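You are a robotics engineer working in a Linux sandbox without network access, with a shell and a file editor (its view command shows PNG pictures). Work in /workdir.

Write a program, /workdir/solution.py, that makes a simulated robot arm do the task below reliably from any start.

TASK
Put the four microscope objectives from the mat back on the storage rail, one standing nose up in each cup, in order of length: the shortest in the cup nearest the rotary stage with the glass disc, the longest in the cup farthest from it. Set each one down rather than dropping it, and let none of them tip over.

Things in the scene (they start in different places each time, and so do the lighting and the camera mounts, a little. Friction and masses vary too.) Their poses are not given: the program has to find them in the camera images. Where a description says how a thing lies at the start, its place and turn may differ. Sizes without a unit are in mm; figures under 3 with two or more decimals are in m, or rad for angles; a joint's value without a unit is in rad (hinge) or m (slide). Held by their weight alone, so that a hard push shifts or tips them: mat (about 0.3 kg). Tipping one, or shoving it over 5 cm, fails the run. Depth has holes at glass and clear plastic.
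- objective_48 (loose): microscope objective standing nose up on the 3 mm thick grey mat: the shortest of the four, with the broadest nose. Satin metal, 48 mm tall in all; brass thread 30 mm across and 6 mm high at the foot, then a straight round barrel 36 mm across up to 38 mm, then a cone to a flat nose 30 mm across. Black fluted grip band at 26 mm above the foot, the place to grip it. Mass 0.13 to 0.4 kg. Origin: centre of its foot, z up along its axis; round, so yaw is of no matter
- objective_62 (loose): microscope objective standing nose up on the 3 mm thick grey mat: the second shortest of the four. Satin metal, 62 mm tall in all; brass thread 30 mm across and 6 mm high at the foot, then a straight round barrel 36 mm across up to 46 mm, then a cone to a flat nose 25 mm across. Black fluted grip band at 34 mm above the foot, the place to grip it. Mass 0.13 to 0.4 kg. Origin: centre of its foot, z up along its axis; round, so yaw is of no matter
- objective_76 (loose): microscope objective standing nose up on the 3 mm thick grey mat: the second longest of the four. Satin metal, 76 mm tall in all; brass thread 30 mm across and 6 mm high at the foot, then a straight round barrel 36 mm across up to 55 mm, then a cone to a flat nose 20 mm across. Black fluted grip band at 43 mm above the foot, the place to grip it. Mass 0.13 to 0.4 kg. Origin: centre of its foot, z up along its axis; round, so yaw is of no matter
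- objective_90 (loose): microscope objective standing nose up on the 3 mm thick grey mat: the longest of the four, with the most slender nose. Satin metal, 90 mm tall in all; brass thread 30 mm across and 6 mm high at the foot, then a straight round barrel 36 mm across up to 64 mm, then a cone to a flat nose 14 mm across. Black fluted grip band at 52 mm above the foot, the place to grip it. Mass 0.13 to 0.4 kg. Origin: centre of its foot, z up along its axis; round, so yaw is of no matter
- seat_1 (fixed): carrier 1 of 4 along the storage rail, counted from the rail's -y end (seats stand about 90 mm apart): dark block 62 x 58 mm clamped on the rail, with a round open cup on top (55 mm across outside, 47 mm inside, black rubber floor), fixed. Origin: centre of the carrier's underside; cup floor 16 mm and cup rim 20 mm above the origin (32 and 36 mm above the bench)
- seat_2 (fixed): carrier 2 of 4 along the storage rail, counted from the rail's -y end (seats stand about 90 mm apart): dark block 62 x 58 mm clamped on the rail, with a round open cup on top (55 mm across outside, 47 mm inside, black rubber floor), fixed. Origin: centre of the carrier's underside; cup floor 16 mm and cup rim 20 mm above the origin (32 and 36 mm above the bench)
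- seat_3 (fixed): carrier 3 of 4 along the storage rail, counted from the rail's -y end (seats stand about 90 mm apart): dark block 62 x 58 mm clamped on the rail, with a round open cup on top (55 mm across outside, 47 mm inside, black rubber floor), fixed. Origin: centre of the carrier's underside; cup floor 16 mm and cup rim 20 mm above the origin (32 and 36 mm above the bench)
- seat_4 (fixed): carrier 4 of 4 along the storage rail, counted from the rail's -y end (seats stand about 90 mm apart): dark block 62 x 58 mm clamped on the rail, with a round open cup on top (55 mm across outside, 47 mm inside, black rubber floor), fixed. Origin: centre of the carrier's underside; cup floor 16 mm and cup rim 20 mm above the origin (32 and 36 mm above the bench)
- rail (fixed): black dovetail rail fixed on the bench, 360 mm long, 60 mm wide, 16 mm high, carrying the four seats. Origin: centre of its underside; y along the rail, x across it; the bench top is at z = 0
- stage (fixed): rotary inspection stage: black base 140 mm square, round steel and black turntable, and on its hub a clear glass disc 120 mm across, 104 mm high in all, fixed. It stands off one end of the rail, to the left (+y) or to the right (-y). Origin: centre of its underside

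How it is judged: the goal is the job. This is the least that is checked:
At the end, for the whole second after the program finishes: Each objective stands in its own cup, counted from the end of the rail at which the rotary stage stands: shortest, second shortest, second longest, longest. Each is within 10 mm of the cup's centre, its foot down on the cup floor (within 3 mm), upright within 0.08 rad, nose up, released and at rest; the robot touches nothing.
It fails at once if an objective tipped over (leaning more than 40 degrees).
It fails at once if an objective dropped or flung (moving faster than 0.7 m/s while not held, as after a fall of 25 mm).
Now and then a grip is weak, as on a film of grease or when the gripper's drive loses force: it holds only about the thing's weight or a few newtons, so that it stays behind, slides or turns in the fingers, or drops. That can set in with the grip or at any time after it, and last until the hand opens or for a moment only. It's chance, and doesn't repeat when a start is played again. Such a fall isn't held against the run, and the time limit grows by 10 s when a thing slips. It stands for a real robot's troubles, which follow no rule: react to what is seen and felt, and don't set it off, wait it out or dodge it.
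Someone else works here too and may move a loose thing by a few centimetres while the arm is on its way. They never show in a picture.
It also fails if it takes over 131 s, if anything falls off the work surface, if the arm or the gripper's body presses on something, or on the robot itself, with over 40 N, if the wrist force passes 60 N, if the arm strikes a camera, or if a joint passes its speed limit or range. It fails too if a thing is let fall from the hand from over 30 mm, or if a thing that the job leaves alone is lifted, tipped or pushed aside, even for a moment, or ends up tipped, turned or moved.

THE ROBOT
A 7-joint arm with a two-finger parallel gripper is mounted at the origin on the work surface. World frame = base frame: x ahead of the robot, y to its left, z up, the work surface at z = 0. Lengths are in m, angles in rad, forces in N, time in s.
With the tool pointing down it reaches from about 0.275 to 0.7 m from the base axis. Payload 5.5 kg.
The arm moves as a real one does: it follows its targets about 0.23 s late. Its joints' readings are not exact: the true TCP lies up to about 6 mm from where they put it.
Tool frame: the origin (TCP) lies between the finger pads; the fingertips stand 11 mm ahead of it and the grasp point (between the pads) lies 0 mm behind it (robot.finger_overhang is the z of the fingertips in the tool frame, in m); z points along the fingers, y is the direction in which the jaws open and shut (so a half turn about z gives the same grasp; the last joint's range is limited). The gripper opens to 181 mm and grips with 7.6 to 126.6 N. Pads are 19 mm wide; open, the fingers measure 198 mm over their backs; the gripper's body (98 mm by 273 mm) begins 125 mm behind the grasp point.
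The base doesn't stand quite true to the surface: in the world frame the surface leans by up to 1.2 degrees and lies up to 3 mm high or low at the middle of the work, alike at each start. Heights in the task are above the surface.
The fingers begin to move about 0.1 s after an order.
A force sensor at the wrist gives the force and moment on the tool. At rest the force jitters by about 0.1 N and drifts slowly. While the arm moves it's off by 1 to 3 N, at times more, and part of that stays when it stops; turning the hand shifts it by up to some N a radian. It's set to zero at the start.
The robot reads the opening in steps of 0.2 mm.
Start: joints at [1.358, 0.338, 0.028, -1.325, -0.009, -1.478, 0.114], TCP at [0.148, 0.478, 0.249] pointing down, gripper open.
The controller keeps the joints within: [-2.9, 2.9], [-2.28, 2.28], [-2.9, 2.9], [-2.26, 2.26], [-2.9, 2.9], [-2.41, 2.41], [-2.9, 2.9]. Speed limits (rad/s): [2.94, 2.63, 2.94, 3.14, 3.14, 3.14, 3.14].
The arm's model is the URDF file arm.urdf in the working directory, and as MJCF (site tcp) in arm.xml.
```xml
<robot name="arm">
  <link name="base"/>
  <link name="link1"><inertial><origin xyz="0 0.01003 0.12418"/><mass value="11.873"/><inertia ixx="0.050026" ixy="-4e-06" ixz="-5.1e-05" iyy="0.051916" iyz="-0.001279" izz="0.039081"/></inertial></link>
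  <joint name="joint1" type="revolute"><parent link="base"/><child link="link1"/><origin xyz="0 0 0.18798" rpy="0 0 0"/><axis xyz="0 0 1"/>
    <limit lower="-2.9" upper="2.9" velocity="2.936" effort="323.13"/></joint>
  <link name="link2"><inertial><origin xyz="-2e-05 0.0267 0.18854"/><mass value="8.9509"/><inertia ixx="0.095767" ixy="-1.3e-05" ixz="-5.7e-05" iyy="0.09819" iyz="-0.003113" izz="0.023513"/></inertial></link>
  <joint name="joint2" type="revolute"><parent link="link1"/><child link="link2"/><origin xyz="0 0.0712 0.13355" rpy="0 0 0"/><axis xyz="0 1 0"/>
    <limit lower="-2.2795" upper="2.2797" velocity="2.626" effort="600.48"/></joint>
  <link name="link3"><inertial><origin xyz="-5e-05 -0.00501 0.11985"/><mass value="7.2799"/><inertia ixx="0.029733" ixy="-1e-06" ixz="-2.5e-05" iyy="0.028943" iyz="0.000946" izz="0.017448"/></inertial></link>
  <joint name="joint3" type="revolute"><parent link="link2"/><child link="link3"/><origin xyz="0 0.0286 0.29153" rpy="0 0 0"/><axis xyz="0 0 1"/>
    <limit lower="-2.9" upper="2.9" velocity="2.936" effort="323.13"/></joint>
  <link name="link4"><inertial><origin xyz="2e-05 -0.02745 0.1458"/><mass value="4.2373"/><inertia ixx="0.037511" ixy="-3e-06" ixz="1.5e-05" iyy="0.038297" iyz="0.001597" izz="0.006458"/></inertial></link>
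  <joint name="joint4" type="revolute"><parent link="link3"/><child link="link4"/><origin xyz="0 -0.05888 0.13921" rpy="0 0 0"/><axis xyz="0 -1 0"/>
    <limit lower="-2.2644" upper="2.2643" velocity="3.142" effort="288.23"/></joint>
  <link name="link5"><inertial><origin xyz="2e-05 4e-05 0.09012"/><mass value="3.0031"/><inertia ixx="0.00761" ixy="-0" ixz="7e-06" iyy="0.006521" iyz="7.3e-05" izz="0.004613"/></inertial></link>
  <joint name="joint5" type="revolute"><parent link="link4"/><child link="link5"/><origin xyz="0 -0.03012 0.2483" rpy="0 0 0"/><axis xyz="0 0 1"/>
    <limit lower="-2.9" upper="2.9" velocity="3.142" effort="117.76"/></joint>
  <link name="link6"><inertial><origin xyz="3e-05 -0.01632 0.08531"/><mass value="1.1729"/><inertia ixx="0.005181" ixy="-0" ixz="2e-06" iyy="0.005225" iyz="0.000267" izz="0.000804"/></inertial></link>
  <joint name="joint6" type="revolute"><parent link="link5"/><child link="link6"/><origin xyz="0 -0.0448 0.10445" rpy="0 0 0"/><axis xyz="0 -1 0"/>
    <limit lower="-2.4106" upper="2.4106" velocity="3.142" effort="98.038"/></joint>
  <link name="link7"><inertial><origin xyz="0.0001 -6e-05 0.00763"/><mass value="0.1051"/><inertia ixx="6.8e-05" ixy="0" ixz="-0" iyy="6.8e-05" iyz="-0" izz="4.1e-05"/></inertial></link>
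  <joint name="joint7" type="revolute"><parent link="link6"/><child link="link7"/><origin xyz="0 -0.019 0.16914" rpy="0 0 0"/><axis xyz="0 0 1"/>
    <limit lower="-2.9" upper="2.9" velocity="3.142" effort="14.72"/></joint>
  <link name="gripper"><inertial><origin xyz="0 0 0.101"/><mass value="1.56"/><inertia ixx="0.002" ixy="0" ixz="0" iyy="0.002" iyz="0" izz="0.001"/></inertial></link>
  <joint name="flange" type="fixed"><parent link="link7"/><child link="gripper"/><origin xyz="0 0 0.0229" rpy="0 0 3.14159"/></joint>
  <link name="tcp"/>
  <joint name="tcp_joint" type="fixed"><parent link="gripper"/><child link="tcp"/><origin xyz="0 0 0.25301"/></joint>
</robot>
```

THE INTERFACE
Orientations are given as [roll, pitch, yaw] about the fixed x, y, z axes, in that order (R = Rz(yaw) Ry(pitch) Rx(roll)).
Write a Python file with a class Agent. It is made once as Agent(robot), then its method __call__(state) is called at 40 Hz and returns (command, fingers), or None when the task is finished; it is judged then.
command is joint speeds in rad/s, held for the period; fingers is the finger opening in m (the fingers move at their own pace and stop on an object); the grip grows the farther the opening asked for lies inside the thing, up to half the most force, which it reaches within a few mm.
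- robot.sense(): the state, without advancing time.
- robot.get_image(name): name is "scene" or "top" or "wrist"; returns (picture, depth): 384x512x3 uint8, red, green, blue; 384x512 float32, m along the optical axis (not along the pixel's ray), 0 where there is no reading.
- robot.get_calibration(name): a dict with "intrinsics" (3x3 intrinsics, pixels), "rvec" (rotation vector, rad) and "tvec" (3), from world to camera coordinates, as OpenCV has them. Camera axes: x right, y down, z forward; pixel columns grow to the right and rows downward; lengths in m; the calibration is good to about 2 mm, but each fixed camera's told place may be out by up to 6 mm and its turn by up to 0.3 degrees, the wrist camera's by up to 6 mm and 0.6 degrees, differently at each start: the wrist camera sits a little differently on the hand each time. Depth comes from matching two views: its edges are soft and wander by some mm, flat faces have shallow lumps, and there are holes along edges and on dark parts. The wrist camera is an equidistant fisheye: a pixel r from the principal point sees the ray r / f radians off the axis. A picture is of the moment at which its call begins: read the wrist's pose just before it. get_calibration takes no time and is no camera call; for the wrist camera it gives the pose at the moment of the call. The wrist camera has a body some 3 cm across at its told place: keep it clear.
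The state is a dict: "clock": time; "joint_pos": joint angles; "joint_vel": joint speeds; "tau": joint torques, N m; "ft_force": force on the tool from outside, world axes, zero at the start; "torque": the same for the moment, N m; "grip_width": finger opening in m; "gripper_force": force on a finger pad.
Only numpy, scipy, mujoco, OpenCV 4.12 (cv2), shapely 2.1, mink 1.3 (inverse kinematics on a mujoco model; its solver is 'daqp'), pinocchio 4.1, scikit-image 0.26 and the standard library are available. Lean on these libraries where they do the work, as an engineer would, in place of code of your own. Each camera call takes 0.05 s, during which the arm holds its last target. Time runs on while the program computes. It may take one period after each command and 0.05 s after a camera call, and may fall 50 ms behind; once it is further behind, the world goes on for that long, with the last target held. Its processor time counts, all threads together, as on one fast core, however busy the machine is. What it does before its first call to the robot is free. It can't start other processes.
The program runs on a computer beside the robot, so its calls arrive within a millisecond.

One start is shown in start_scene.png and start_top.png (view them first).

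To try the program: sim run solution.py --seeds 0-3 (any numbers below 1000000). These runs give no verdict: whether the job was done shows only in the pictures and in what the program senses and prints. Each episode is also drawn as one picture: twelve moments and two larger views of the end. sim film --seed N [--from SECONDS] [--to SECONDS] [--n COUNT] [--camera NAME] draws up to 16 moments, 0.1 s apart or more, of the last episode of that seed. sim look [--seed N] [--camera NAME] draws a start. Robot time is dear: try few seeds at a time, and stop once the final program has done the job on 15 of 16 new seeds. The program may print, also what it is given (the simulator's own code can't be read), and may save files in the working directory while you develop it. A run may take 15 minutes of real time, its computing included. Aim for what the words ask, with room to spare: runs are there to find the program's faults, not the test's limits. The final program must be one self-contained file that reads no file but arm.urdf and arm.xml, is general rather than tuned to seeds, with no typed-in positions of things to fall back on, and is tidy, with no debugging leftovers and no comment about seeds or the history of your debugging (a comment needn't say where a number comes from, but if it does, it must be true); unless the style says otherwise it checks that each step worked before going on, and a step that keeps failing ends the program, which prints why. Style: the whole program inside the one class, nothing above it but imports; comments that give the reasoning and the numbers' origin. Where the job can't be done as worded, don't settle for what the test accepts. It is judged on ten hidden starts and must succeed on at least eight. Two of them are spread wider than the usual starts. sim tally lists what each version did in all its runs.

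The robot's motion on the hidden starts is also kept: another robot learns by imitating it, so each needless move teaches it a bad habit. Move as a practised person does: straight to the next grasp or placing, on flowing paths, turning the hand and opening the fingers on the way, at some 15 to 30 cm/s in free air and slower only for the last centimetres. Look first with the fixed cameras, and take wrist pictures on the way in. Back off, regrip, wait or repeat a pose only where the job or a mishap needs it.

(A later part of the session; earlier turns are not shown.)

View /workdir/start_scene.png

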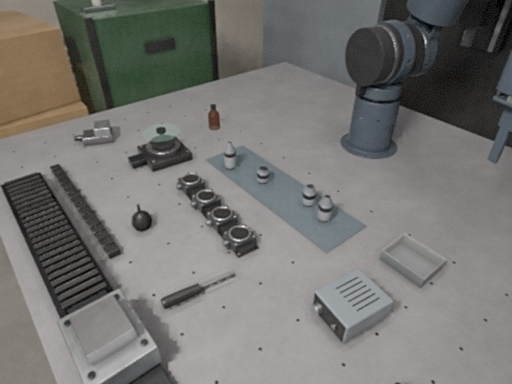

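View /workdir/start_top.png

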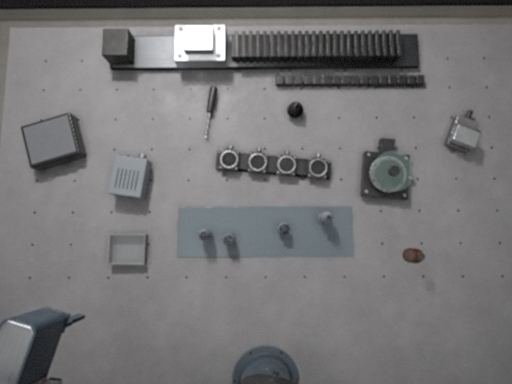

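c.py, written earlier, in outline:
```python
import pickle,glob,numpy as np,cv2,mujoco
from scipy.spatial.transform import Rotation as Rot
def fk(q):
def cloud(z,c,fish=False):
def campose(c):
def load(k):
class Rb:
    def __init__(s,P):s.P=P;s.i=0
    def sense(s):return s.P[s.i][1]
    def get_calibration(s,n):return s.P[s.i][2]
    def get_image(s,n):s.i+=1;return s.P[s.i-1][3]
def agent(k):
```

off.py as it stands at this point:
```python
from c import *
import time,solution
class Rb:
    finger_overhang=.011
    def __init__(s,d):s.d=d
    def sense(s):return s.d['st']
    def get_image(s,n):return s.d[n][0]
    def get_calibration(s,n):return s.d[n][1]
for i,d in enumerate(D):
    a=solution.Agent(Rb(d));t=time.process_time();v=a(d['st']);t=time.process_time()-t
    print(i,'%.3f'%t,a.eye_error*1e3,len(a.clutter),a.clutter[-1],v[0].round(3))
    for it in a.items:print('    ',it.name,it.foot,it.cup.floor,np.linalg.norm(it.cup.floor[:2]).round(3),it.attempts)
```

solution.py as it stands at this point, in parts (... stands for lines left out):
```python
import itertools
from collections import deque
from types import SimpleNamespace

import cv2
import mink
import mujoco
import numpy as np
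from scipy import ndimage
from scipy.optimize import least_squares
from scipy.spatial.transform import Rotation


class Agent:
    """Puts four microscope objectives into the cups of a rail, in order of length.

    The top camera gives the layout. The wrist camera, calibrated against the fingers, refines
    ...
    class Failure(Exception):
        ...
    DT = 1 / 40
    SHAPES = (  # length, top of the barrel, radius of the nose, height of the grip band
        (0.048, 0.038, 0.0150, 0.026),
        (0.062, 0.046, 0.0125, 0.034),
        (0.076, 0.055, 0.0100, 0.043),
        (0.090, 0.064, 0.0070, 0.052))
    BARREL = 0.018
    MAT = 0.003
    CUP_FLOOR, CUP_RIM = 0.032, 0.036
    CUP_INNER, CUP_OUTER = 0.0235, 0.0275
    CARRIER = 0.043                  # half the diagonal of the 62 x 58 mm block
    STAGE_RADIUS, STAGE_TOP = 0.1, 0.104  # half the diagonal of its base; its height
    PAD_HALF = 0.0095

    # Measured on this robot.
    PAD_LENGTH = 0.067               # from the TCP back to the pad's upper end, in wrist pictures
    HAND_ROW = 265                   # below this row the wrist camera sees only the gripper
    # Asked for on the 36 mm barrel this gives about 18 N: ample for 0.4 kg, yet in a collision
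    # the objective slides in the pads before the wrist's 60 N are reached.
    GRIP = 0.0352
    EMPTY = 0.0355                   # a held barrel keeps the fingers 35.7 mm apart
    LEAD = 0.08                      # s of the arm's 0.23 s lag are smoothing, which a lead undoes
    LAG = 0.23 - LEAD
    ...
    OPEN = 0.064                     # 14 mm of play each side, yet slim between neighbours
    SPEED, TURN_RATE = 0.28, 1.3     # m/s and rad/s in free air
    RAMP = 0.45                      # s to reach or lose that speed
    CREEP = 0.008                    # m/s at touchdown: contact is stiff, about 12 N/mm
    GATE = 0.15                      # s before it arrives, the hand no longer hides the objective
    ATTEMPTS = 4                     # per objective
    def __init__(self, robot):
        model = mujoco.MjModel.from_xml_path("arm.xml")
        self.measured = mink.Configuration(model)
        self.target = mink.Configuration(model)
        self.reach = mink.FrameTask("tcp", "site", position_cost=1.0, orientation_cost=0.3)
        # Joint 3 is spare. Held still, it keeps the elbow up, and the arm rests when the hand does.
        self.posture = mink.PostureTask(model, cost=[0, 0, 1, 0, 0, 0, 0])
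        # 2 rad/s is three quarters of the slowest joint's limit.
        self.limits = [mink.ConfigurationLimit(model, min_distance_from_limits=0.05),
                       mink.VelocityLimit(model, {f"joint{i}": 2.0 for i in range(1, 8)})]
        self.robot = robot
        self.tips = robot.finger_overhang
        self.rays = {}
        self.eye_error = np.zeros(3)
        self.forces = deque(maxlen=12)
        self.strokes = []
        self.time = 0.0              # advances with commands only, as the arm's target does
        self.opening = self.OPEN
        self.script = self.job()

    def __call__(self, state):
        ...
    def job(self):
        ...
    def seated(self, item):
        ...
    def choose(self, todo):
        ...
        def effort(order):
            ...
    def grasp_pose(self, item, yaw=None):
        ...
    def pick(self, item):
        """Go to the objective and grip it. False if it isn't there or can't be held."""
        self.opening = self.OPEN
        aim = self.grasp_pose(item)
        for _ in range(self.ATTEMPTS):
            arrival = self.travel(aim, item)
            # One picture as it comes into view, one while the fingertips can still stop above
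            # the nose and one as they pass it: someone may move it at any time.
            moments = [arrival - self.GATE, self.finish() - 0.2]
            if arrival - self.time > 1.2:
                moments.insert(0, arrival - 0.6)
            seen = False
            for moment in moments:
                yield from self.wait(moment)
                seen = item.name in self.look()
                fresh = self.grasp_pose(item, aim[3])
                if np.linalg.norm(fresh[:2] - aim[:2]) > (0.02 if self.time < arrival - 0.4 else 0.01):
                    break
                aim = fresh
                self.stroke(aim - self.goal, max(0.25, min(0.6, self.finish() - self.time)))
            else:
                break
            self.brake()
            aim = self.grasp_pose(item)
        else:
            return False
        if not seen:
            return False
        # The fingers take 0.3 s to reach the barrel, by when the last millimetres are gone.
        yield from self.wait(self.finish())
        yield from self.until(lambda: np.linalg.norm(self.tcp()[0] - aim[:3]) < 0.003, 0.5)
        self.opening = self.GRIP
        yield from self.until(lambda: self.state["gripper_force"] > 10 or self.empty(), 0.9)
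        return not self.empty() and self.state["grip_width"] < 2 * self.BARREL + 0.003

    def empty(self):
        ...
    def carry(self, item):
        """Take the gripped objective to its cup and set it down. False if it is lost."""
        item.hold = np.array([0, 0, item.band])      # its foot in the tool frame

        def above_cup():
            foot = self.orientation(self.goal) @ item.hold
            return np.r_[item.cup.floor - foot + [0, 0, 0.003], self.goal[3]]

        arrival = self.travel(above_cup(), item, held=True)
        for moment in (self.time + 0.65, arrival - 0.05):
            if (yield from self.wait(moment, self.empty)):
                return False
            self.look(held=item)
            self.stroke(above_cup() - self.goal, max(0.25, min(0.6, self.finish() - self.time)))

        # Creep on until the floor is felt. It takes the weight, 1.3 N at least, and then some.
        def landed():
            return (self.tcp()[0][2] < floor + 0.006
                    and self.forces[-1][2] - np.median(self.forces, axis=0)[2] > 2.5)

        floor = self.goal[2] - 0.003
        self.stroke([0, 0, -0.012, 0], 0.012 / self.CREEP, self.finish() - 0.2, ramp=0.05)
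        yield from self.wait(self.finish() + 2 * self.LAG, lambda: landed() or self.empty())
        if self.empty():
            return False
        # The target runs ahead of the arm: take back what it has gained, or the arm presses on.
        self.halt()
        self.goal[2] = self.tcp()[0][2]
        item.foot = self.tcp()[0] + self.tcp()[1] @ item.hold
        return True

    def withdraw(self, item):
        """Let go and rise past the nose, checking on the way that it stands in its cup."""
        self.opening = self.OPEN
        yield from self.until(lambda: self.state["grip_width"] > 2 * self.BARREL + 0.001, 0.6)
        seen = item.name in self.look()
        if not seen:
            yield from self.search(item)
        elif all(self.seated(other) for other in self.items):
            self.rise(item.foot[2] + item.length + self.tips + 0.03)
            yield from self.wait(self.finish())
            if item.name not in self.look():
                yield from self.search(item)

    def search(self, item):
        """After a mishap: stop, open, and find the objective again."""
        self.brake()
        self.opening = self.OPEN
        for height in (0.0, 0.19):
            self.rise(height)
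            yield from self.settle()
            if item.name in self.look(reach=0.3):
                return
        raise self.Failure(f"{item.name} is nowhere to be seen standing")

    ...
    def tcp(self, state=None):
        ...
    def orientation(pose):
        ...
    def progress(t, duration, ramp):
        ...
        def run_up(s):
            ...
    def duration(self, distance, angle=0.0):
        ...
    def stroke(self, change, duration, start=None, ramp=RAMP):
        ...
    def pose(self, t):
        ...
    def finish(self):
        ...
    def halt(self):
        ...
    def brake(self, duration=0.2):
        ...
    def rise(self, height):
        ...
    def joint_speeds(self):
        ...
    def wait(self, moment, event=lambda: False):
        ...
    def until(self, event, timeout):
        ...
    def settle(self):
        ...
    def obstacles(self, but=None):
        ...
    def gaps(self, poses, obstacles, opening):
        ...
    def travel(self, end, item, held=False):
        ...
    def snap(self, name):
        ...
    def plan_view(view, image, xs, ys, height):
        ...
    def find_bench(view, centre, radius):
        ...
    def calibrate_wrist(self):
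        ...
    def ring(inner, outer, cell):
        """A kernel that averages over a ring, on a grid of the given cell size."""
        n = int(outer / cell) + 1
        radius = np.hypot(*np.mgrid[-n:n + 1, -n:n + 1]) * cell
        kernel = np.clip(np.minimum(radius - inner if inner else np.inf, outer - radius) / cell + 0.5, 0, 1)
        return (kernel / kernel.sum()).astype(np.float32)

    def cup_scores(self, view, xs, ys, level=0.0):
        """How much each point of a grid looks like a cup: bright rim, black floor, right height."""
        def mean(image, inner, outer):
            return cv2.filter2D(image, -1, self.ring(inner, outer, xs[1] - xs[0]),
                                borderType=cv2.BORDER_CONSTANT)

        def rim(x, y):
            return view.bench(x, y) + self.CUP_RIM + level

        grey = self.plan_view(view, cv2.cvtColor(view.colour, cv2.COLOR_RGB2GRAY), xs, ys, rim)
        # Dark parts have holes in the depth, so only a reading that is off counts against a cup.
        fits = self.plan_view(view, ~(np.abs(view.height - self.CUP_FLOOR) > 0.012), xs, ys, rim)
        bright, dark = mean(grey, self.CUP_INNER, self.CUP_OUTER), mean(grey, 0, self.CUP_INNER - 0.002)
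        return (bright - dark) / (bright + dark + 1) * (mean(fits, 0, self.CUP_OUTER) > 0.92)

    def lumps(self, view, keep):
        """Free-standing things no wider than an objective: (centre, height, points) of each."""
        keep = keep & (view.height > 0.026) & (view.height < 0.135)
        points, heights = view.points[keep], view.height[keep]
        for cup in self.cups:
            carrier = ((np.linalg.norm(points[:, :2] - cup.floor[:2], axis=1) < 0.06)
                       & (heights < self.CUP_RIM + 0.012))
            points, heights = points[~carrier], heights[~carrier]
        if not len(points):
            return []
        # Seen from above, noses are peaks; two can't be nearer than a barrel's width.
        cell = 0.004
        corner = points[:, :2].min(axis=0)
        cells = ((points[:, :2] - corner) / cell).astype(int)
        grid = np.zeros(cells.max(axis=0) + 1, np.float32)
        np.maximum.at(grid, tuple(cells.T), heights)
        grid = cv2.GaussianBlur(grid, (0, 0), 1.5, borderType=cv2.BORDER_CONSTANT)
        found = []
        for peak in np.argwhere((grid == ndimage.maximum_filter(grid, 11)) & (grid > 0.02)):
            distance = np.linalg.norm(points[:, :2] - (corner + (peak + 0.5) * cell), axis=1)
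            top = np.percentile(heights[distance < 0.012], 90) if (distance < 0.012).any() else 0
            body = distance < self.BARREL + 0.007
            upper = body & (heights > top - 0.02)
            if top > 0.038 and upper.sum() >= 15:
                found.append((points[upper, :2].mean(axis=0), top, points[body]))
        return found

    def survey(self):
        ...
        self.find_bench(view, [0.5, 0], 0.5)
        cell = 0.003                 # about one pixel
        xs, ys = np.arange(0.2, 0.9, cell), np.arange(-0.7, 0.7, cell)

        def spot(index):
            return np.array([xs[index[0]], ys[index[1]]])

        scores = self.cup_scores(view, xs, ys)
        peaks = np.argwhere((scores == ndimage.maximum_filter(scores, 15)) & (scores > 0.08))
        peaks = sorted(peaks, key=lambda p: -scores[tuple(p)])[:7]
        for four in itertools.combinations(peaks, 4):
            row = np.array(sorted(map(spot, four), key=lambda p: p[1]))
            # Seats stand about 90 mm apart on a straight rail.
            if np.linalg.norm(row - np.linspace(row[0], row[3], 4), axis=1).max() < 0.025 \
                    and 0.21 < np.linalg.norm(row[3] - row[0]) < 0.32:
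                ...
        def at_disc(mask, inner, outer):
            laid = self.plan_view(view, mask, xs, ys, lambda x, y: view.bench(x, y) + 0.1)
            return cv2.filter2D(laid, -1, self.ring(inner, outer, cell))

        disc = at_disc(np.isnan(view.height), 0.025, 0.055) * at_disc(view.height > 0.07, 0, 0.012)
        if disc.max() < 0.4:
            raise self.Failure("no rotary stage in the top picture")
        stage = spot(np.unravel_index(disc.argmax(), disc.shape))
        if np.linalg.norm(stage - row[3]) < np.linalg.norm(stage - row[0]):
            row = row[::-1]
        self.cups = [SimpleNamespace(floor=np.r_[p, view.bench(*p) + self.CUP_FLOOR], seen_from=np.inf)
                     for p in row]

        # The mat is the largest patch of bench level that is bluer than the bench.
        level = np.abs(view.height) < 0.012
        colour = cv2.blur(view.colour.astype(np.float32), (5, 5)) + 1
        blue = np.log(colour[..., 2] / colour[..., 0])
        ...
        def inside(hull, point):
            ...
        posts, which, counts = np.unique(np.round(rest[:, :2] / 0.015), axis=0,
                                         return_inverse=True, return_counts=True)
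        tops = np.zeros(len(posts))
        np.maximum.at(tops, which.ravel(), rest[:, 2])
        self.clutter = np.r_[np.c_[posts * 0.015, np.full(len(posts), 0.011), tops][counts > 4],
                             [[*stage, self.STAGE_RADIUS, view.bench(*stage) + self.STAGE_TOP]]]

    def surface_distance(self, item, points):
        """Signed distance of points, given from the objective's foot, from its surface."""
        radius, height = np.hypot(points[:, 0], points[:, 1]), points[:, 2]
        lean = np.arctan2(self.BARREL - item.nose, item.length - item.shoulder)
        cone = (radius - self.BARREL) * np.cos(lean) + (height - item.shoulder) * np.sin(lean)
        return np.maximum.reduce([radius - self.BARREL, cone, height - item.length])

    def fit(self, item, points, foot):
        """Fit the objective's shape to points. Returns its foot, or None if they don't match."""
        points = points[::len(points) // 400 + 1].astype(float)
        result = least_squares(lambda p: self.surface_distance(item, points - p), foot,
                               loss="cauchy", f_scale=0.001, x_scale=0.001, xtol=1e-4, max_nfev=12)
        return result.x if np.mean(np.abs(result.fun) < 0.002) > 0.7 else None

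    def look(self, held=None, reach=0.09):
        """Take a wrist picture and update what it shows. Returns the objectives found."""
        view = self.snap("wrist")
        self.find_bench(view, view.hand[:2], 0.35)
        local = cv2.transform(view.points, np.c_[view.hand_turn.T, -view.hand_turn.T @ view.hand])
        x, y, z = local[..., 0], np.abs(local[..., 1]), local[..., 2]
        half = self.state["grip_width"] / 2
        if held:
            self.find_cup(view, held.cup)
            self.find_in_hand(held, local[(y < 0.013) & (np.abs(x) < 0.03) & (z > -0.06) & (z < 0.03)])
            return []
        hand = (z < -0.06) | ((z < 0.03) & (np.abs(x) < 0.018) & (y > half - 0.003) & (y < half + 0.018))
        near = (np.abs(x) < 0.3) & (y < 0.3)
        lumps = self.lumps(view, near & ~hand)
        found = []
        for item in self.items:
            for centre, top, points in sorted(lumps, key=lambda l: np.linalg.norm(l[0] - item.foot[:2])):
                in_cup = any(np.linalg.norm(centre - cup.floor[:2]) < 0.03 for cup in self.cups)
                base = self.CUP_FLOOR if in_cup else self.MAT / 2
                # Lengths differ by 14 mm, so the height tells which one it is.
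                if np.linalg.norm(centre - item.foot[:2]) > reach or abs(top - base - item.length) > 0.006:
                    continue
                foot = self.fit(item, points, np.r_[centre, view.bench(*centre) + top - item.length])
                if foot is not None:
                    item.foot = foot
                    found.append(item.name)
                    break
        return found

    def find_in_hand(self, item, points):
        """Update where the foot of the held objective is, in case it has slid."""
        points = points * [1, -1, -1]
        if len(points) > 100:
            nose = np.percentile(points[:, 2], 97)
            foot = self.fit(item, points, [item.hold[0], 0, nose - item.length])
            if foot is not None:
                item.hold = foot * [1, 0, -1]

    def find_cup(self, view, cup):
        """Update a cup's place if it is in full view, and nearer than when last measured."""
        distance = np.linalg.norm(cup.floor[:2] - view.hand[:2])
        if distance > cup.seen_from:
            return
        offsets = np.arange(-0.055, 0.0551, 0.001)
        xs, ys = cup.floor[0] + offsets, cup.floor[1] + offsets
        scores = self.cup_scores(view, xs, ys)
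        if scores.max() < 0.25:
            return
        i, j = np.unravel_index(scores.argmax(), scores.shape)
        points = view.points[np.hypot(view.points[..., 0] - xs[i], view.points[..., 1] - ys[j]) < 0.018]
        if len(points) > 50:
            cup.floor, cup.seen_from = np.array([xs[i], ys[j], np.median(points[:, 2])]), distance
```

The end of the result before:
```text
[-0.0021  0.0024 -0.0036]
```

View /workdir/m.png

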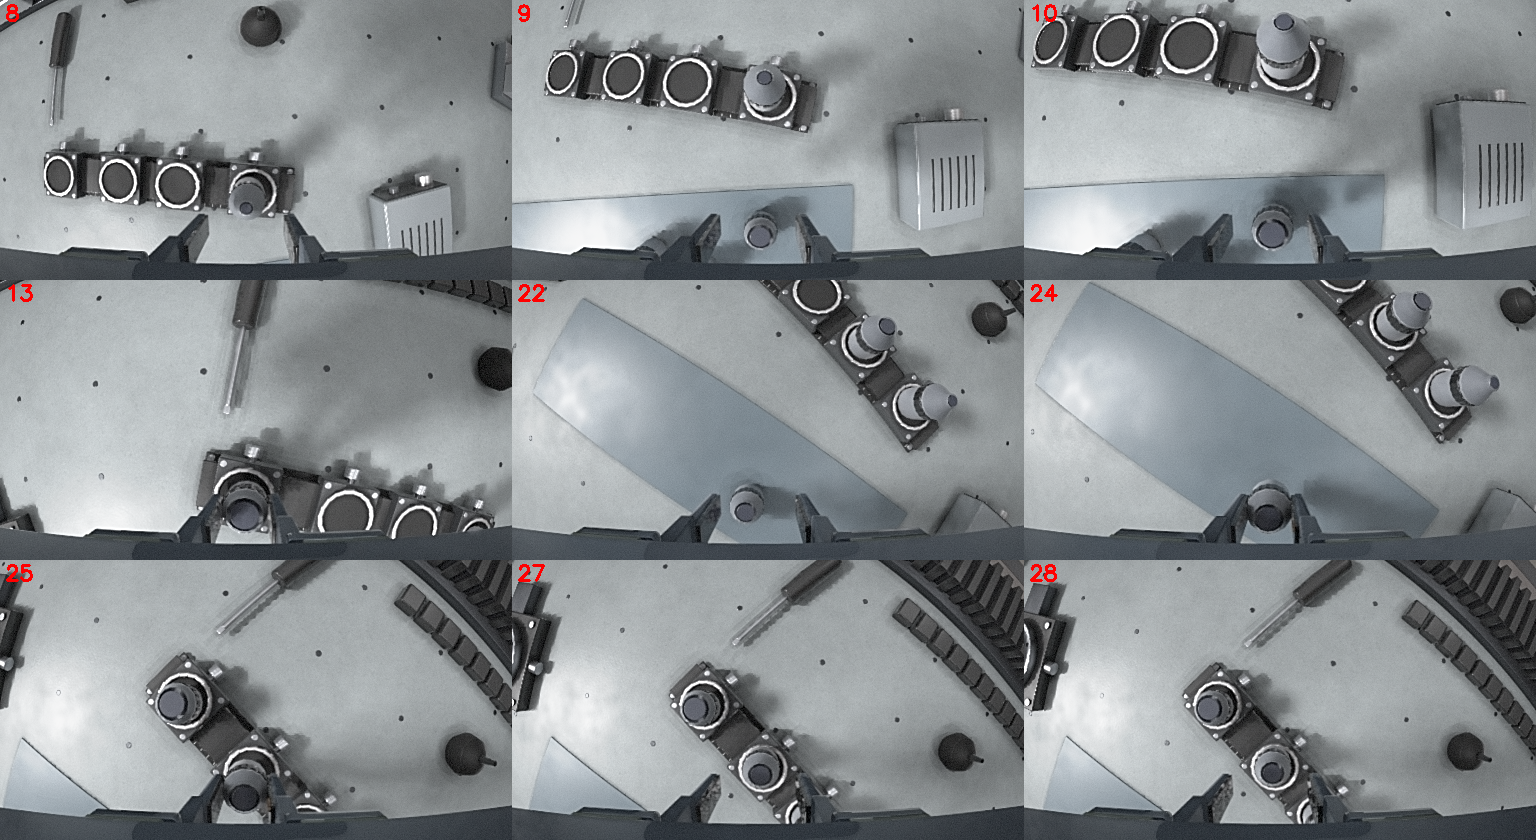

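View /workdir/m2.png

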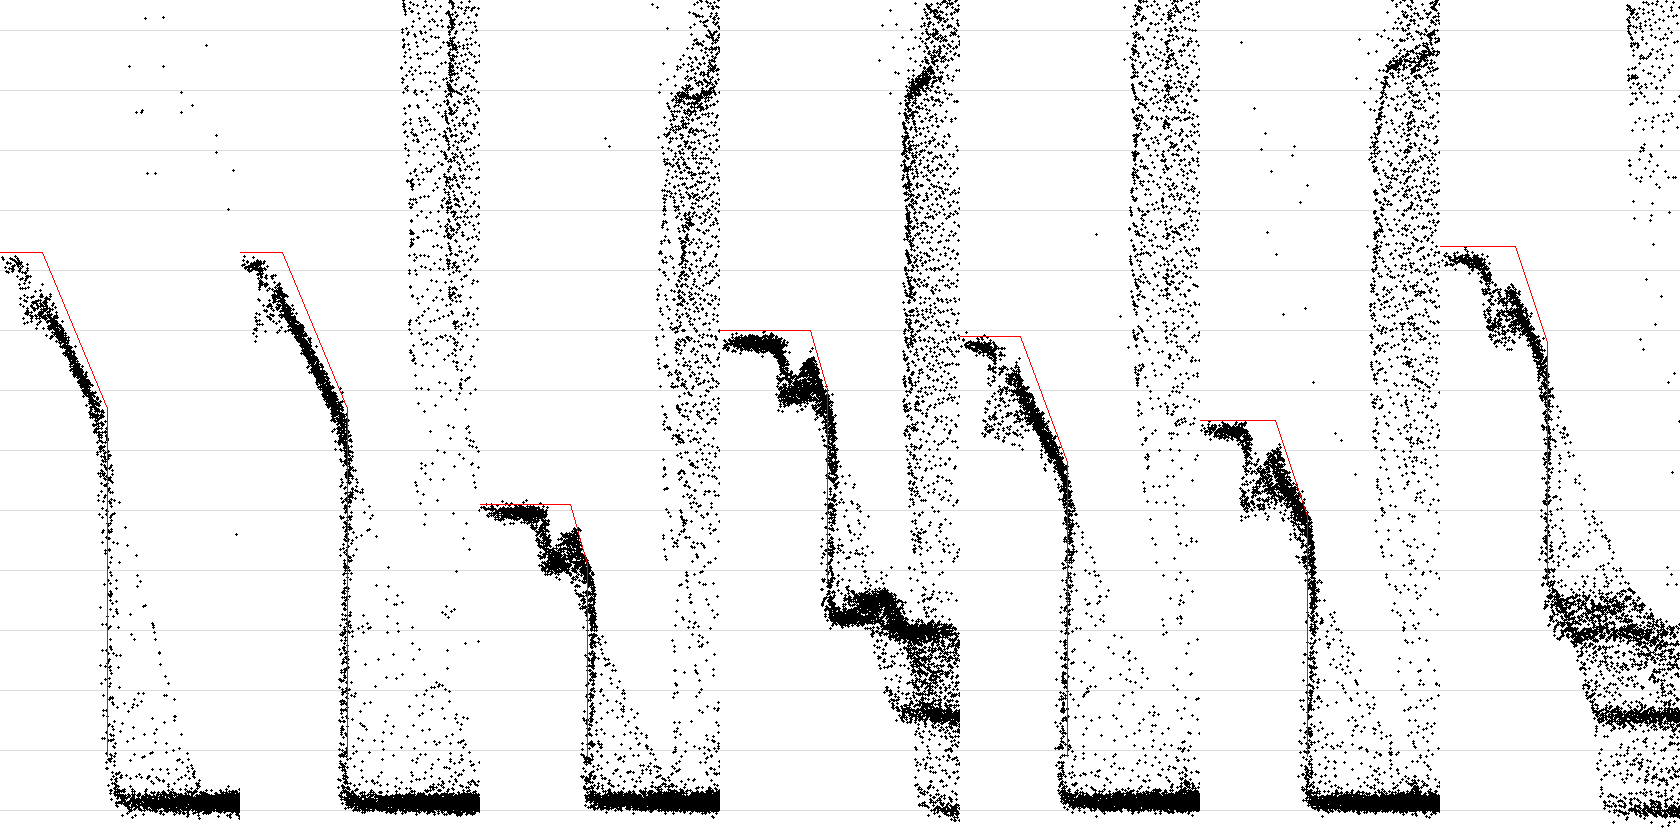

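```bash
cd /workdir; python - <<'E'
s=open('solution.py').read()
def rep(a,b):
    global s
    assert s.count(a)==1,(a,s.count(a)); s=s.replace(a,b)
def between(a,b,new):
    global s
    i=s.index(a); j=s.index(b,i) if b else len(s); s=s[:i]+new+s[j:]
rep("""        model = mujoco""","""        cv2.setNumThreads(1)         # threads only add processor time on pictures this small
        model = mujoco""")
between("    def cup_scores","    def lumps",'''    def cup_scores(self, view, xs, ys):
        """Per point of a grid: how much it looks like a cup (bright rim, black floor, the right
        height), and the share of that cup which nothing would hide."""
        def laid(image):
            return self.plan_view(view, image, xs, ys, lambda x, y: view.bench(x, y) + self.CUP_RIM)

        def share(image, inner, outer):
            return cv2.filter2D(image * shown, -1, self.ring(inner, outer, xs[1] - xs[0]),
                                borderType=cv2.BORDER_CONSTANT)

        def mean(image, inner, outer):
            return share(image, inner, outer) / np.maximum(share(1, inner, outer), 0.05)

        # Dark parts have holes in the depth, so only a reading that is off counts against a cup.
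        hidden = cv2.dilate((view.height > self.CUP_RIM + 0.012).astype(np.uint8), np.ones((3, 3)))
        shown = laid(hidden == 0)
        raised = mean(laid(~(view.height < self.CUP_FLOOR - 0.012)), 0, self.CUP_OUTER)
        grey = laid(cv2.cvtColor(view.colour, cv2.COLOR_RGB2GRAY))
        bright, dark = mean(grey, self.CUP_INNER, self.CUP_OUTER), mean(grey, 0, self.CUP_INNER - 0.002)
        return ((bright - dark) / (bright + dark + 1) * (raised > 0.92),
                np.minimum(share(1, self.CUP_INNER, self.CUP_OUTER), share(1, 0, self.CUP_INNER)))

''')
rep("""        scores = self.cup_scores(view, xs, ys)
        peaks =""","""        scores, shown = self.cup_scores(view, xs, ys)
        scores[shown < 0.9] = 0
        peaks =""")
rep("seen_from=np.inf","doubt=np.inf")
rep("top = np.percentile(heights[distance < 0.012], 90)","top = np.percentile(heights[distance < 0.012], 96)")
between("    def surface_distance",None,'''    def fit(self, item, points, foot):
        """Fit the objective's shape to points. Returns its foot, or None if they don't match."""
        lean = np.arctan2(self.BARREL - item.nose, item.length - item.shoulder)

        def misfit(guess):
            radius = np.linalg.norm(side[:, :2] - guess[:2], axis=1) - self.BARREL
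            above = side[:, 2] - guess[2] - item.shoulder
            return np.maximum(radius, radius * np.cos(lean) + above * np.sin(lean))

        # The barrel and the cone give the axis; the nose, with a groove round its lens, is left out.
        side = points[(points[:, 2] < foot[2] + item.length - 0.007)
                      & (np.linalg.norm(points[:, :2] - foot[:2], axis=1) > item.nose - 0.001)]
        if len(side) < 40:
            return None
        side = side[::len(side) // 300 + 1].astype(float)
        result = least_squares(misfit, foot, loss="cauchy", f_scale=0.001, x_scale=0.001,
                               xtol=1e-4, max_nfev=12)
        # The flat lens gives the height: soft depth edges make the cone look some 3 mm low.
        lens = points[np.linalg.norm(points[:, :2] - result.x[:2], axis=1) < 0.55 * item.nose, 2]
        if len(lens) < 5 or np.mean(np.abs(result.fun) < 0.002) < 0.6:
            return None
        return np.r_[result.x[:2], np.percentile(lens, 70) - item.length]

    def look(self, item, held=False, reach=0.09):
        """Take a wrist picture and update what it shows. True if the objective is found in it."""
        view = self.snap("wrist")
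        self.find_bench(view, view.hand[:2], 0.35)
        if np.linalg.norm(item.foot[:2] - item.cup.floor[:2]) > 0.04:
            self.find_cup(view, item.cup)
        local = cv2.transform(view.points, np.c_[view.hand_turn.T, -view.hand_turn.T @ view.hand])
        x, y, z = np.abs(local[..., 0]), np.abs(local[..., 1]), local[..., 2]
        if held:
            return self.find_in_hand(item, local[(x < 0.03) & (y < 0.014) & (z > -0.06) & (z < 0.03)])
        half = self.state["grip_width"] / 2
        hand = (z < -0.06) | ((z < 0.03) & (x < 0.018) & (y > half - 0.003) & (y < half + 0.018))
        found = []
        lumps = self.lumps(view, (x < 0.25) & (y < 0.25) & ~hand)
        for centre, top, points in sorted(lumps, key=lambda lump: np.linalg.norm(lump[0] - view.hand[:2])):
            in_cup = any(np.linalg.norm(centre - cup.floor[:2]) < 0.03 for cup in self.cups)
            base = self.CUP_FLOOR if in_cup else self.MAT
            # Lengths differ by 14 mm, so the height tells which one it is.
            which = min(self.items, key=lambda other: abs(top + 0.002 - base - other.length))
            moved = np.linalg.norm(centre - which.foot[:2])
            if which.name in found or moved > (reach if which is item else 0.07):
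                continue
            foot = self.fit(which, points, np.r_[centre, view.bench(*centre) + top - which.length])
            if foot is not None and abs(foot[2] - view.bench(*centre) - base + 0.001) < 0.006:
                which.foot = foot
                found.append(which.name)
        return item.name in found

    def find_in_hand(self, item, points):
        """Update where the foot of the held objective is, in case it has slid."""
        if len(points) < 100:
            return False
        points = points * [1, -1, -1]
        nose = np.percentile(points[:, 2], 97)
        foot = self.fit(item, points, np.array([item.hold[0], 0, nose - item.length]))
        if foot is not None:
            item.hold = foot * [1, 0, -1]
        return foot is not None

    def find_cup(self, view, cup):
        """Update a cup's place if this view of it is the best so far: the nearest and least hidden."""
        distance = np.linalg.norm(cup.floor[:2] - view.hand[:2])
        if distance > min(cup.doubt, 0.35):
            return
        # Out to 27 mm from where it is expected, twice what the cameras and joints can be out.
        offsets = np.arange(-0.055, 0.0551, 0.001)
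        xs, ys = cup.floor[0] + offsets, cup.floor[1] + offsets
        scores, shown = self.cup_scores(view, xs, ys)
        scores[(shown < 0.5) | (np.hypot(*np.meshgrid(offsets, offsets)) > 0.027)] = 0
        i, j = np.unravel_index(scores.argmax(), scores.shape)
        doubt = distance + 0.4 * (1 - shown[i, j])
        floor = view.points[(np.hypot(view.points[..., 0] - xs[i], view.points[..., 1] - ys[j]) < 0.018)
                            & (view.height < self.CUP_RIM + 0.004), 2]
        if scores[i, j] > 0.25 and len(floor) > 30 and doubt < cup.doubt:
            # Cups seen only by the top camera share its error.
            shift = np.array([xs[i], ys[j], np.median(floor)]) - cup.floor
            for other in self.cups:
                if other is cup or other.doubt == np.inf:
                    other.floor = other.floor + shift
            cup.doubt = doubt
''')
rep("seen = item.name in self.look()\n                fresh","seen = self.look(item)\n                fresh")
rep("seen = item.name in self.look()\n        if not seen:","if not self.look(item):")
rep("if item.name not in self.look():","if not self.look(item):")
rep("if item.name in self.look(reach=0.3):","if self.look(item, reach=0.3):")
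rep("self.look(held=item)","self.look(item, held=True)")
rep("for moment in (self.time + 0.65, arrival - 0.05):","for moment in (arrival - 0.3, arrival):")
open('solution.py','w').write(s)
s=open('tail.py').read()
between("    def look","    def pick",'''    def look(s,it,held=False,**k):
        old={i.name:i.foot for i in s.items}; oc=it.cup.floor
        t=time.process_time(); r=super().look(it,held,**k); t=time.process_time()-t
        s.note(' pic',len(s.P)-1,'%dms'%(t*1e3),r,'tcp',s.tcp()[0],*(('hold',it.hold) if held else ()),*(('CUP',it.cup.floor-oc,round(it.cup.doubt,2)) if it.cup.floor is not oc else ()),*[x for i in s.items if i.foot is not old[i.name] for x in (i.name[-2:],i.foot-old[i.name])])
        return r
''')
open('tail.py','w').write(s)
E
cat > d2.py <<'E'
from c import *
import sys,time
a,r,P,L=agent(sys.argv[1]);seq=eval(sys.argv[2])
for k,i0,i1,held in seq:
  it=a.items[k]
  for i in range(i0,i1+1):
    r.i=i;a.state=P[i][1];old={o.name:o.foot for o in a.items};oc=it.cup.floor
    h=i in held
    if h and not hasattr(it,'hold'):it.hold=np.array([0,0,it.band])
    if i==held[-1]+1: it.foot=it.cup.floor.copy();old[it.name]=it.foot
    t=time.process_time();ok=a.look(it,h);t=time.process_time()-t
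    print(i,it.name,ok,'%dms'%(t*1e3),(a.tcp()[0]*1e3).round(1),'hold',(it.hold*1e3).round(1) if h else '', *(('CUP',(it.cup.floor*1e3).round(1),round(it.cup.doubt,2)) if it.cup.floor is not oc else ()),*[x for o in a.items if o.foot is not old[o.name] for x in (o.name[-2:],(o.foot*1e3).round(1))])
E
python d2.py 7173 "[(3,2,7,[5,6]),(0,8,14,[11,12]),(2,15,20,[18,19]),(1,21,34,[24,25])]";python d2.py 7174 "[(3,2,7,[5,6]),(2,8,14,[12,13]),(0,15,24,[18,19])]"
```

```text
2 objective_90 True 22ms [379.3 201.3 244.9] hold  76 [446.1 -19.2   4. ] 90 [473.6  96.3   5.6]
3 objective_90 True 103ms [461.2 114.6 164.9] hold  CUP [ 619. -174.   31.] 0.33 62 [421.7 -82.3   4. ] 76 [447.  -20.6   4.2] 90 [474.6  93.8   6.5]
4 objective_90 True 104ms [476.2  96.6  84. ] hold  CUP [ 620.  -174.    30.5] 0.31 48 [ 476.  -155.8    1.8] 62 [422.7 -81.5   2.9] 76 [448.  -21.7   3.9] 90 [475.   92.9   5.5]
5 objective_90 True 81ms [479.3  83.9 100.6] hold [-0.7  0.  49.3] CUP [ 620.  -175.    30.9] 0.29
6 objective_90 True 82ms [ 618.1 -169.5  100.8] hold [-0.7  0.  49.4] CUP [ 622.  -181.    31.6] 0.2
7 objective_90 True 19ms [ 621.4 -175.4   78.3] hold  90 [ 620.8 -175.2   29.1]
8 objective_48 False 88ms [ 609.6 -174.3  142. ] hold  CUP [684.   76.   35.2] 0.26 90 [ 620.6 -175.1   29.5]
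9 objective_48 True 24ms [ 502.5 -163.4  113.1] hold  48 [ 474.9 -161.7    4.2] 90 [ 619.4 -175.    29.2]
10 objective_48 True 30ms [ 480.6 -159.9   54. ] hold  48 [ 474.5 -161.5    3.6]
11 objective_48 True 10ms [ 476.7 -158.9   78. ] hold [ 1.3  0.  25.2]
12 objective_48 True 102ms [676.5  73.5  76.9] hold [ 1.2  0.  25.2] CUP [687.   79.   33.9] 0.21
13 objective_48 True 22ms [682.3  76.4  56.9] hold  48 [683.9  76.6  31.8]
14 objective_48 True 20ms [682.3  76.4  56.9] hold  48 [683.8  76.5  31.9]
15 objective_76 False 112ms [579.3  29.9 125.7] hold  CUP [642.  -90.   32.4] 0.14 48 [682.2  76.   32.6] 90 [ 621.1 -172.1   28.8]
16 objective_76 True 21ms [469.8 -16.1 123.2] hold  76 [446.9 -23.6   5. ] 90 [ 620.2 -172.5   28.1]
17 objective_76 True 26ms [452.6 -23.2  75. ] hold  76 [447.4 -23.6   4.7] 90 [ 620.2 -172.8   27.9]
18 objective_76 True 11ms [452.1 -25.7  90.7] hold [-0.8  0.  40.2]
19 objective_76 True 88ms [634.4 -84.6  90. ] hold [-0.7  0.  40.3]
20 objective_76 True 22ms [641.6 -90.   69.9] hold  48 [682.4  74.   31.7] 76 [641.2 -90.2  30. ]
21 objective_62 False 101ms [562.8 -89.2 138.4] hold  CUP [660.  -16.   33.1] 0.12 48 [681.7  74.6  32.1] 76 [640.  -90.4  30.5] 90 [ 620.3 -173.8   29.3]
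22 objective_62 True 30ms [446.4 -85.5 119.2] hold  62 [421.3 -84.7   5.1] 76 [639.  -89.8  29.7] 90 [ 620.  -173.6   28.4]
23 objective_62 True 29ms [426.8 -83.7  61.3] hold  62 [421.2 -84.4   4.2] 76 [639.3 -90.   29. ] 90 [ 619.8 -173.4   27.8]
24 objective_62 True 12ms [429.5 -84.7  86.9] hold [ 1.1  0.  32.9]
25 objective_62 True 88ms [659.3 -12.3  82.5] hold [ 1.   0.  33.1]
26 objective_62 True 21ms [666.8 -10.   63.5] hold  48 [683.3  75.2  31.7] 62 [667.9  -9.6  30.9]
27 objective_62 True 22ms [664.7 -10.7 124.7] hold  48 [683.1  74.9  32.2] 62 [667.2  -9.7  31.5]
28 objective_62 True 21ms [665.  -10.7 132.4] hold  48 [683.1  75.2  32.3] 62 [667.4  -9.5  31.4]
29 objective_62 True 23ms [665.5 -10.  189.9] hold  48 [683.1  75.3  33. ] 62 [667.5  -9.8  32.2]
30 objective_62 True 44ms [652.  -66.4 162.8] hold  48 [682.   74.7  32.9] 62 [667.4 -10.5  31.6] 76 [640.5 -89.9  30.7]
31 objective_62 True 54ms [646.9 -88.  105.7] hold  48 [682.5  73.9  32.1] 62 [666.9 -10.7  31.2] 76 [641.  -90.4  30.4]
32 objective_62 True 56ms [658.5 -35.8 140.3] hold  62 [667.6 -10.2  31.8] 76 [642.1 -89.9  30.5] 90 [ 622.1 -173.7   29. ]
33 objective_62 True 52ms [665.  -16.4 139.2] hold  62 [668.2 -10.5  31.5] 76 [641.8 -89.8  30.7] 90 [ 622.4 -173.7   29.5]
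34 objective_62 True 48ms [669.5 -10.9  93.5] hold  62 [667.9 -10.5  31.2] 76 [641.7 -89.7  30.5] 90 [ 621.6 -173.2   29. ]
2 objective_90 True 30ms [313.3 264.6 240.2] hold  90 [401.  144.6   5.9]
3 objective_90 True 174ms [389.  166.1 156.3] hold  CUP [699.   10.   33.3] 0.34 48 [449.6 -41.9   4.7] 62 [489.1  33.    5.1] 90 [401.3 143.9   5.9]
4 objective_90 True 157ms [403.4 145.8  82.9] hold  CUP [700.   10.   32.8] 0.33 62 [489.2  32.7   5.2] 90 [401.3 144.3   6.1]
5 objective_90 True 133ms [412.1 140.4  98.1] hold [-0.8  0.  49. ] CUP [700.   10.   32.9] 0.32
6 objective_90 True 137ms [695.5  14.7 101.8] hold [-0.7 -0.  49. ]
7 objective_90 True 24ms [701.3  10.3  79.4] hold  90 [700.7  10.   30.6]
8 objective_76 False 123ms [ 562.3 -123.4  152.8] hold  CUP [681.  90.  32.] 0.24 62 [487.6  29.4   4.2] 90 [700.2   8.8  29.9]
9 objective_76 True 39ms [ 475.8 -205.2  132. ] hold  48 [448.  -44.8   3.6] 62 [488.1  29.1   3.4] 76 [ 462.4 -231.2    2.5]
10 objective_76 True 59ms [ 454.5 -219.2  113.1] hold  48 [447.9 -44.3   3.5] 62 [487.5  29.1   3.5] 76 [ 462.4 -231.8    2.7]
11 objective_76 True 46ms [ 466.1 -232.9   70.8] hold  48 [448.1 -44.1   3.4] 62 [487.9  29.4   3. ] 76 [ 462.5 -231.     2.2]
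12 objective_76 True 22ms [ 463.4 -228.2   91.6] hold [ 0.1  0.  39. ]
13 objective_76 True 141ms [670.5 100.3  90.3] hold [ 0.   0.  39.1] CUP [682.   92.   33.5] 0.21
14 objective_76 True 38ms [679. 105.  75.] hold  76 [679.  104.1  37.2]
15 objective_48 False 164ms [570.3  34.4 148. ] hold  CUP [641.  271.   34.4] 0.25 76 [681.4  89.4  32.7] 90 [700.8  10.3  30.4]
16 objective_48 True 34ms [471.7 -31.4 118.1] hold  48 [450.1 -43.6   4.6] 62 [489.1  30.2   5. ]
17 objective_48 True 30ms [454.1 -42.2  58.4] hold  48 [449.7 -42.5   4.5] 62 [489.1  29.9   4.6]
18 objective_48 True 22ms [446.3 -44.9  92.9] hold [ 0.6  0.  26.6]
19 objective_48 True 130ms [626.7 278.8  76.6] hold [ 0.4  0.  26.8] CUP [641.  273.   35.4] 0.2
20 objective_48 False 25ms [630.8 283.5  62.5] hold 
21 objective_48 True 38ms [647.3 233.  146.8] hold  48 [637.5 275.5  36.7]
22 objective_48 True 36ms [677.  115.8 154.6] hold  48 [638.2 273.1  35.7] 76 [681.5  92.   29.7]
23 objective_48 True 45ms [685.1  93.8 105. ] hold  48 [638.6 273.8  35.7] 76 [681.4  91.4  30.7]
24 objective_48 True 45ms [682.9  90.   71.4] hold  48 [638.4 274.5  35.6] 76 [681.8  92.4  30.9]
```

```bash
cd /workdir; python - <<'E'
s=open('solution.py').read()
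def rep(a,b):
    global s
    assert s.count(a)==1,(a,s.count(a)); s=s.replace(a,b)
def between(a,b,new):
    global s
    i=s.index(a); j=s.index(b,i) if b else len(s); s=s[:i]+new+s[j:]
between("    def cup_scores","    def lumps",'''    def cup_scores(self, view, xs, ys):
        """How much each point of a grid looks like a cup in full view: a bright rim round a black
        floor, all at the right height."""
        def mean(image, inner, outer):
            laid = self.plan_view(view, image, xs, ys, lambda x, y: view.bench(x, y) + self.CUP_RIM)
            return self.ring_mean(laid, inner, outer, xs[1] - xs[0])

        grey = cv2.cvtColor(view.colour, cv2.COLOR_RGB2GRAY)
        bright, dark = mean(grey, self.CUP_INNER, self.CUP_OUTER), mean(grey, 0, self.CUP_INNER - 0.002)
        # Dark parts have holes in the depth, so only a reading that is off counts against a cup.
        level = mean(~(np.abs(view.height - self.CUP_FLOOR) > 0.012), 0, self.CUP_OUTER)
        return (bright - dark) / (bright + dark + 1), level > 0.92

''')
between("    def ring(","    def cup_scores",'''    def ring_mean(image, inner, outer, cell):
        """The mean over a ring about each point of a grid with the given cell size."""
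        n = int(outer / cell) + 1
        radius = np.hypot(*np.mgrid[-n:n + 1, -n:n + 1]) * cell
        kernel = np.clip(np.minimum(radius - inner if inner else np.inf, outer - radius) / cell + 0.5, 0, 1)
        return fftconvolve(image, kernel / kernel.sum(), mode="same")

''')
rep("from scipy.spatial","from scipy.signal import fftconvolve\nfrom scipy.spatial")
rep("cv2.filter2D(laid, -1, self.ring(inner, outer, cell))","self.ring_mean(laid, inner, outer, cell)")
rep("""        scores, shown = self.cup_scores(view, xs, ys)
        scores[shown < 0.9] = 0
""","""        scores = np.multiply(*self.cup_scores(view, xs, ys))
""")
between("    def find_cup",None,'''    def find_cup(self, view, cup):
        """Update a cup's place if it is in full view, and nearer than when last measured."""
        distance = np.linalg.norm(cup.floor[:2] - view.hand[:2])
        if distance > min(cup.seen_from, 0.35):
            return
        # Out to 27 mm from where it is expected, twice what the cameras and joints can be out.
        offsets = np.arange(-0.055, 0.0551, 0.001)
        xs, ys = cup.floor[0] + offsets, cup.floor[1] + offsets
        scores, in_view = self.cup_scores(view, xs, ys)
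        scores[np.hypot(*np.meshgrid(offsets, offsets)) > 0.027] = 0
        i, j = np.unravel_index(scores.argmax(), scores.shape)
        floor = view.points[np.hypot(view.points[..., 0] - xs[i], view.points[..., 1] - ys[j]) < 0.018, 2]
        if scores[i, j] > 0.25 and in_view[i, j] and len(floor) > 30:
            # Cups seen only by the top camera share its error.
            shift = np.array([xs[i], ys[j], np.median(floor) - self.FLOOR_BIAS]) - cup.floor
            for other in self.cups:
                if other is cup or other.seen_from == np.inf:
                    other.floor = other.floor + shift
            cup.seen_from = distance
''')
rep("doubt=np.inf","seen_from=np.inf")
rep("    HAND_ROW =","    FLOOR_BIAS = 0.002               # a cup's floor reads this much above a foot standing on it\n    HAND_ROW =")
open('solution.py','w').write(s)
E
sed -i 's/cup.doubt/cup.seen_from/' d2.py tail.py
python d2.py 7173 "[(3,2,7,[5,6]),(0,8,14,[11,12]),(2,15,20,[18,19]),(1,21,26,[24,25])]" | cut -c1-150;python d2.py 7174 "[(3,2,7,[5,6]),(2,8,14,[12,13]),(0,15,20,[18,19])]"| cut -c1-150; python off.py | grep -v obj
```

```text
2 objective_90 True 20ms [379.3 201.3 244.9] hold  76 [446.1 -19.2   4. ] 90 [473.6  96.3   5.6]
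3 objective_90 True 36ms [461.2 114.6 164.9] hold  CUP [ 619. -174.   29.] 0.33 62 [421.7 -82.3   4. ] 76 [447.  -20.6   4.2] 90 [474.6  93.8   6.5]
4 objective_90 True 44ms [476.2  96.6  84. ] hold  CUP [ 620.  -174.    28.5] 0.31 48 [ 476.  -155.8    1.8] 62 [422.7 -81.5   2.9] 76 [448.  -21.7   
5 objective_90 True 22ms [479.3  83.9 100.6] hold [-0.7  0.  49.3] CUP [ 620.  -175.    28.9] 0.29
6 objective_90 True 22ms [ 618.1 -169.5  100.8] hold [-0.7  0.  49.4]
7 objective_90 True 21ms [ 621.4 -175.4   78.3] hold  90 [ 620.8 -175.2   29.1]
8 objective_48 False 30ms [ 609.6 -174.3  142. ] hold  CUP [684.   76.   33.2] 0.27 90 [ 620.6 -175.1   29.5]
9 objective_48 True 25ms [ 502.5 -163.4  113.1] hold  48 [ 474.9 -161.7    4.2] 90 [ 619.4 -175.    29.2]
10 objective_48 True 27ms [ 480.6 -159.9   54. ] hold  48 [ 474.5 -161.5    3.6]
11 objective_48 True 11ms [ 476.7 -158.9   78. ] hold [ 1.3  0.  25.2]
12 objective_48 True 29ms [676.5  73.5  76.9] hold [ 1.2  0.  25.2]
13 objective_48 True 23ms [682.3  76.4  56.9] hold  48 [683.9  76.6  31.8]
14 objective_48 True 24ms [682.3  76.4  56.9] hold  48 [683.8  76.5  31.9]
15 objective_76 False 59ms [579.3  29.9 125.7] hold  CUP [642.  -90.   30.4] 0.14 48 [682.2  76.   32.6] 90 [ 621.1 -172.1   28.8]
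16 objective_76 True 40ms [469.8 -16.1 123.2] hold  76 [446.9 -23.6   5. ] 90 [ 620.2 -172.5   28.1]
17 objective_76 True 41ms [452.6 -23.2  75. ] hold  76 [447.4 -23.6   4.7] 90 [ 620.2 -172.8   27.9]
18 objective_76 True 21ms [452.1 -25.7  90.7] hold [-0.8  0.  40.2]
19 objective_76 True 39ms [634.4 -84.6  90. ] hold [-0.7  0.  40.3]
20 objective_76 True 38ms [641.6 -90.   69.9] hold  48 [682.4  74.   31.7] 76 [641.2 -90.2  30. ]
21 objective_62 False 65ms [562.8 -89.2 138.4] hold  CUP [660.  -16.   31.1] 0.12 48 [681.7  74.6  32.1] 76 [640.  -90.4  30.5] 90 [ 620.3 -173.8   29
22 objective_62 True 48ms [446.4 -85.5 119.2] hold  62 [421.3 -84.7   5.1] 76 [639.  -89.8  29.7] 90 [ 620.  -173.6   28.4]
23 objective_62 True 50ms [426.8 -83.7  61.3] hold  62 [421.2 -84.4   4.2] 76 [639.3 -90.   29. ] 90 [ 619.8 -173.4   27.8]
24 objective_62 True 18ms [429.5 -84.7  86.9] hold [ 1.1  0.  32.9]
25 objective_62 True 40ms [659.3 -12.3  82.5] hold [ 1.   0.  33.1]
26 objective_62 True 38ms [666.8 -10.   63.5] hold  48 [683.3  75.2  31.7] 62 [667.9  -9.6  30.9]
2 objective_90 True 26ms [313.3 264.6 240.2] hold  90 [401.  144.6   5.9]
3 objective_90 True 81ms [389.  166.1 156.3] hold  CUP [699.   10.   31.3] 0.34 48 [449.6 -41.9   4.7] 62 [489.1  33.    5.1] 90 [401.3 143.9   5.9]
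4 objective_90 True 59ms [403.4 145.8  82.9] hold  CUP [700.   10.   30.8] 0.33 62 [489.2  32.7   5.2] 90 [401.3 144.3   6.1]
5 objective_90 True 41ms [412.1 140.4  98.1] hold [-0.8  0.  49. ] CUP [700.   10.   30.9] 0.32
6 objective_90 True 39ms [695.5  14.7 101.8] hold [-0.7 -0.  49. ]
7 objective_90 True 34ms [701.3  10.3  79.4] hold  90 [700.7  10.   30.6]
8 objective_76 False 65ms [ 562.3 -123.4  152.8] hold  CUP [681.  90.  30.] 0.24 62 [487.6  29.4   4.2] 90 [700.2   8.8  29.9]
9 objective_76 True 52ms [ 475.8 -205.2  132. ] hold  48 [448.  -44.8   3.6] 62 [488.1  29.1   3.4] 76 [ 462.4 -231.2    2.5]
10 objective_76 True 55ms [ 454.5 -219.2  113.1] hold  48 [447.9 -44.3   3.5] 62 [487.5  29.1   3.5] 76 [ 462.4 -231.8    2.7]
11 objective_76 True 69ms [ 466.1 -232.9   70.8] hold  48 [448.1 -44.1   3.4] 62 [487.9  29.4   3. ] 76 [ 462.5 -231.     2.2]
12 objective_76 True 20ms [ 463.4 -228.2   91.6] hold [ 0.1  0.  39. ]
13 objective_76 True 39ms [670.5 100.3  90.3] hold [ 0.   0.  39.1]
14 objective_76 True 33ms [679. 105.  75.] hold  76 [679.  104.1  37.2]
15 objective_48 False 65ms [570.3  34.4 148. ] hold  CUP [641.  271.   32.4] 0.25 76 [681.4  89.4  32.7] 90 [700.8  10.3  30.4]
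16 objective_48 True 32ms [471.7 -31.4 118.1] hold  48 [450.1 -43.6   4.6] 62 [489.1  30.2   5. ]
17 objective_48 True 33ms [454.1 -42.2  58.4] hold  48 [449.7 -42.5   4.5] 62 [489.1  29.9   4.6]
18 objective_48 True 21ms [446.3 -44.9  92.9] hold [ 0.6  0.  26.6]
19 objective_48 True 42ms [626.7 278.8  76.6] hold [ 0.4  0.  26.8]
20 objective_48 False 28ms [630.8 283.5  62.5] hold 
0 0.224 [-2.2325  2.5068 -3.8913] 45 [0.578  0.413  0.1    0.1087] [-0.    -0.047 -0.    -0.068 -0.006  0.061  0.01 ]
1 0.215 [-1.8237 -3.0008 -2.293 ] 52 [0.515  0.44   0.1    0.1043] [ 0.    -0.047 -0.    -0.068 -0.006  0.061  0.007]
2 0.226 [-2.9984  1.6879  1.1547] 56 [0.542  0.419  0.1    0.1078] [-0.001 -0.046 -0.    -0.066 -0.005  0.06   0.012]
3 0.195 [ 0.9531  0.8086 -2.395 ] 16 [ 0.587  -0.415   0.1     0.1089] [ 0.001 -0.048 -0.    -0.069 -0.006  0.061  0.008]
4 0.204 [2.3119 0.9556 5.1485] 67 [ 0.575  -0.376   0.1     0.0915] [ 0.    -0.047 -0.    -0.067 -0.006  0.06   0.004]
5 0.145 [5.2138 2.6143 6.0858] 46 [ 0.515  -0.472   0.1     0.1027] [ 0.001 -0.048 -0.    -0.069 -0.006  0.061  0.002]
6 0.134 [-0.1419  2.4961 -4.4823] 69 [0.518  0.392  0.1    0.1069] [-0.    -0.046 -0.    -0.067 -0.005  0.06   0.005]
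7 0.126 [-0.1265 -0.5465 -0.2505] 83 [0.515  0.365  0.1    0.1076] [ 0.    -0.048 -0.    -0.069 -0.006  0.061  0.007]
8 0.129 [-0.4418 -0.7632 -1.9365] 29 [0.521  0.467  0.1    0.1085] [ 0.    -0.047 -0.    -0.067 -0.006  0.06   0.003]
9 0.151 [ 1.3789  3.4984 -2.6941] 32 [ 0.524 -0.43   0.1    0.098] [-0.    -0.046 -0.    -0.066 -0.005  0.059  0.005]
10 0.158 [-2.5764 -2.9519  2.6579] 25 [ 0.536  -0.418   0.1     0.1004] [-0.    -0.046 -0.    -0.067 -0.006  0.06   0.01 ]
11 0.202 [-3.677   3.3364 -1.1962] 16 [ 0.497 -0.436  0.1    0.1  ] [-0.    -0.047 -0.    -0.067 -0.006  0.06   0.015]
```

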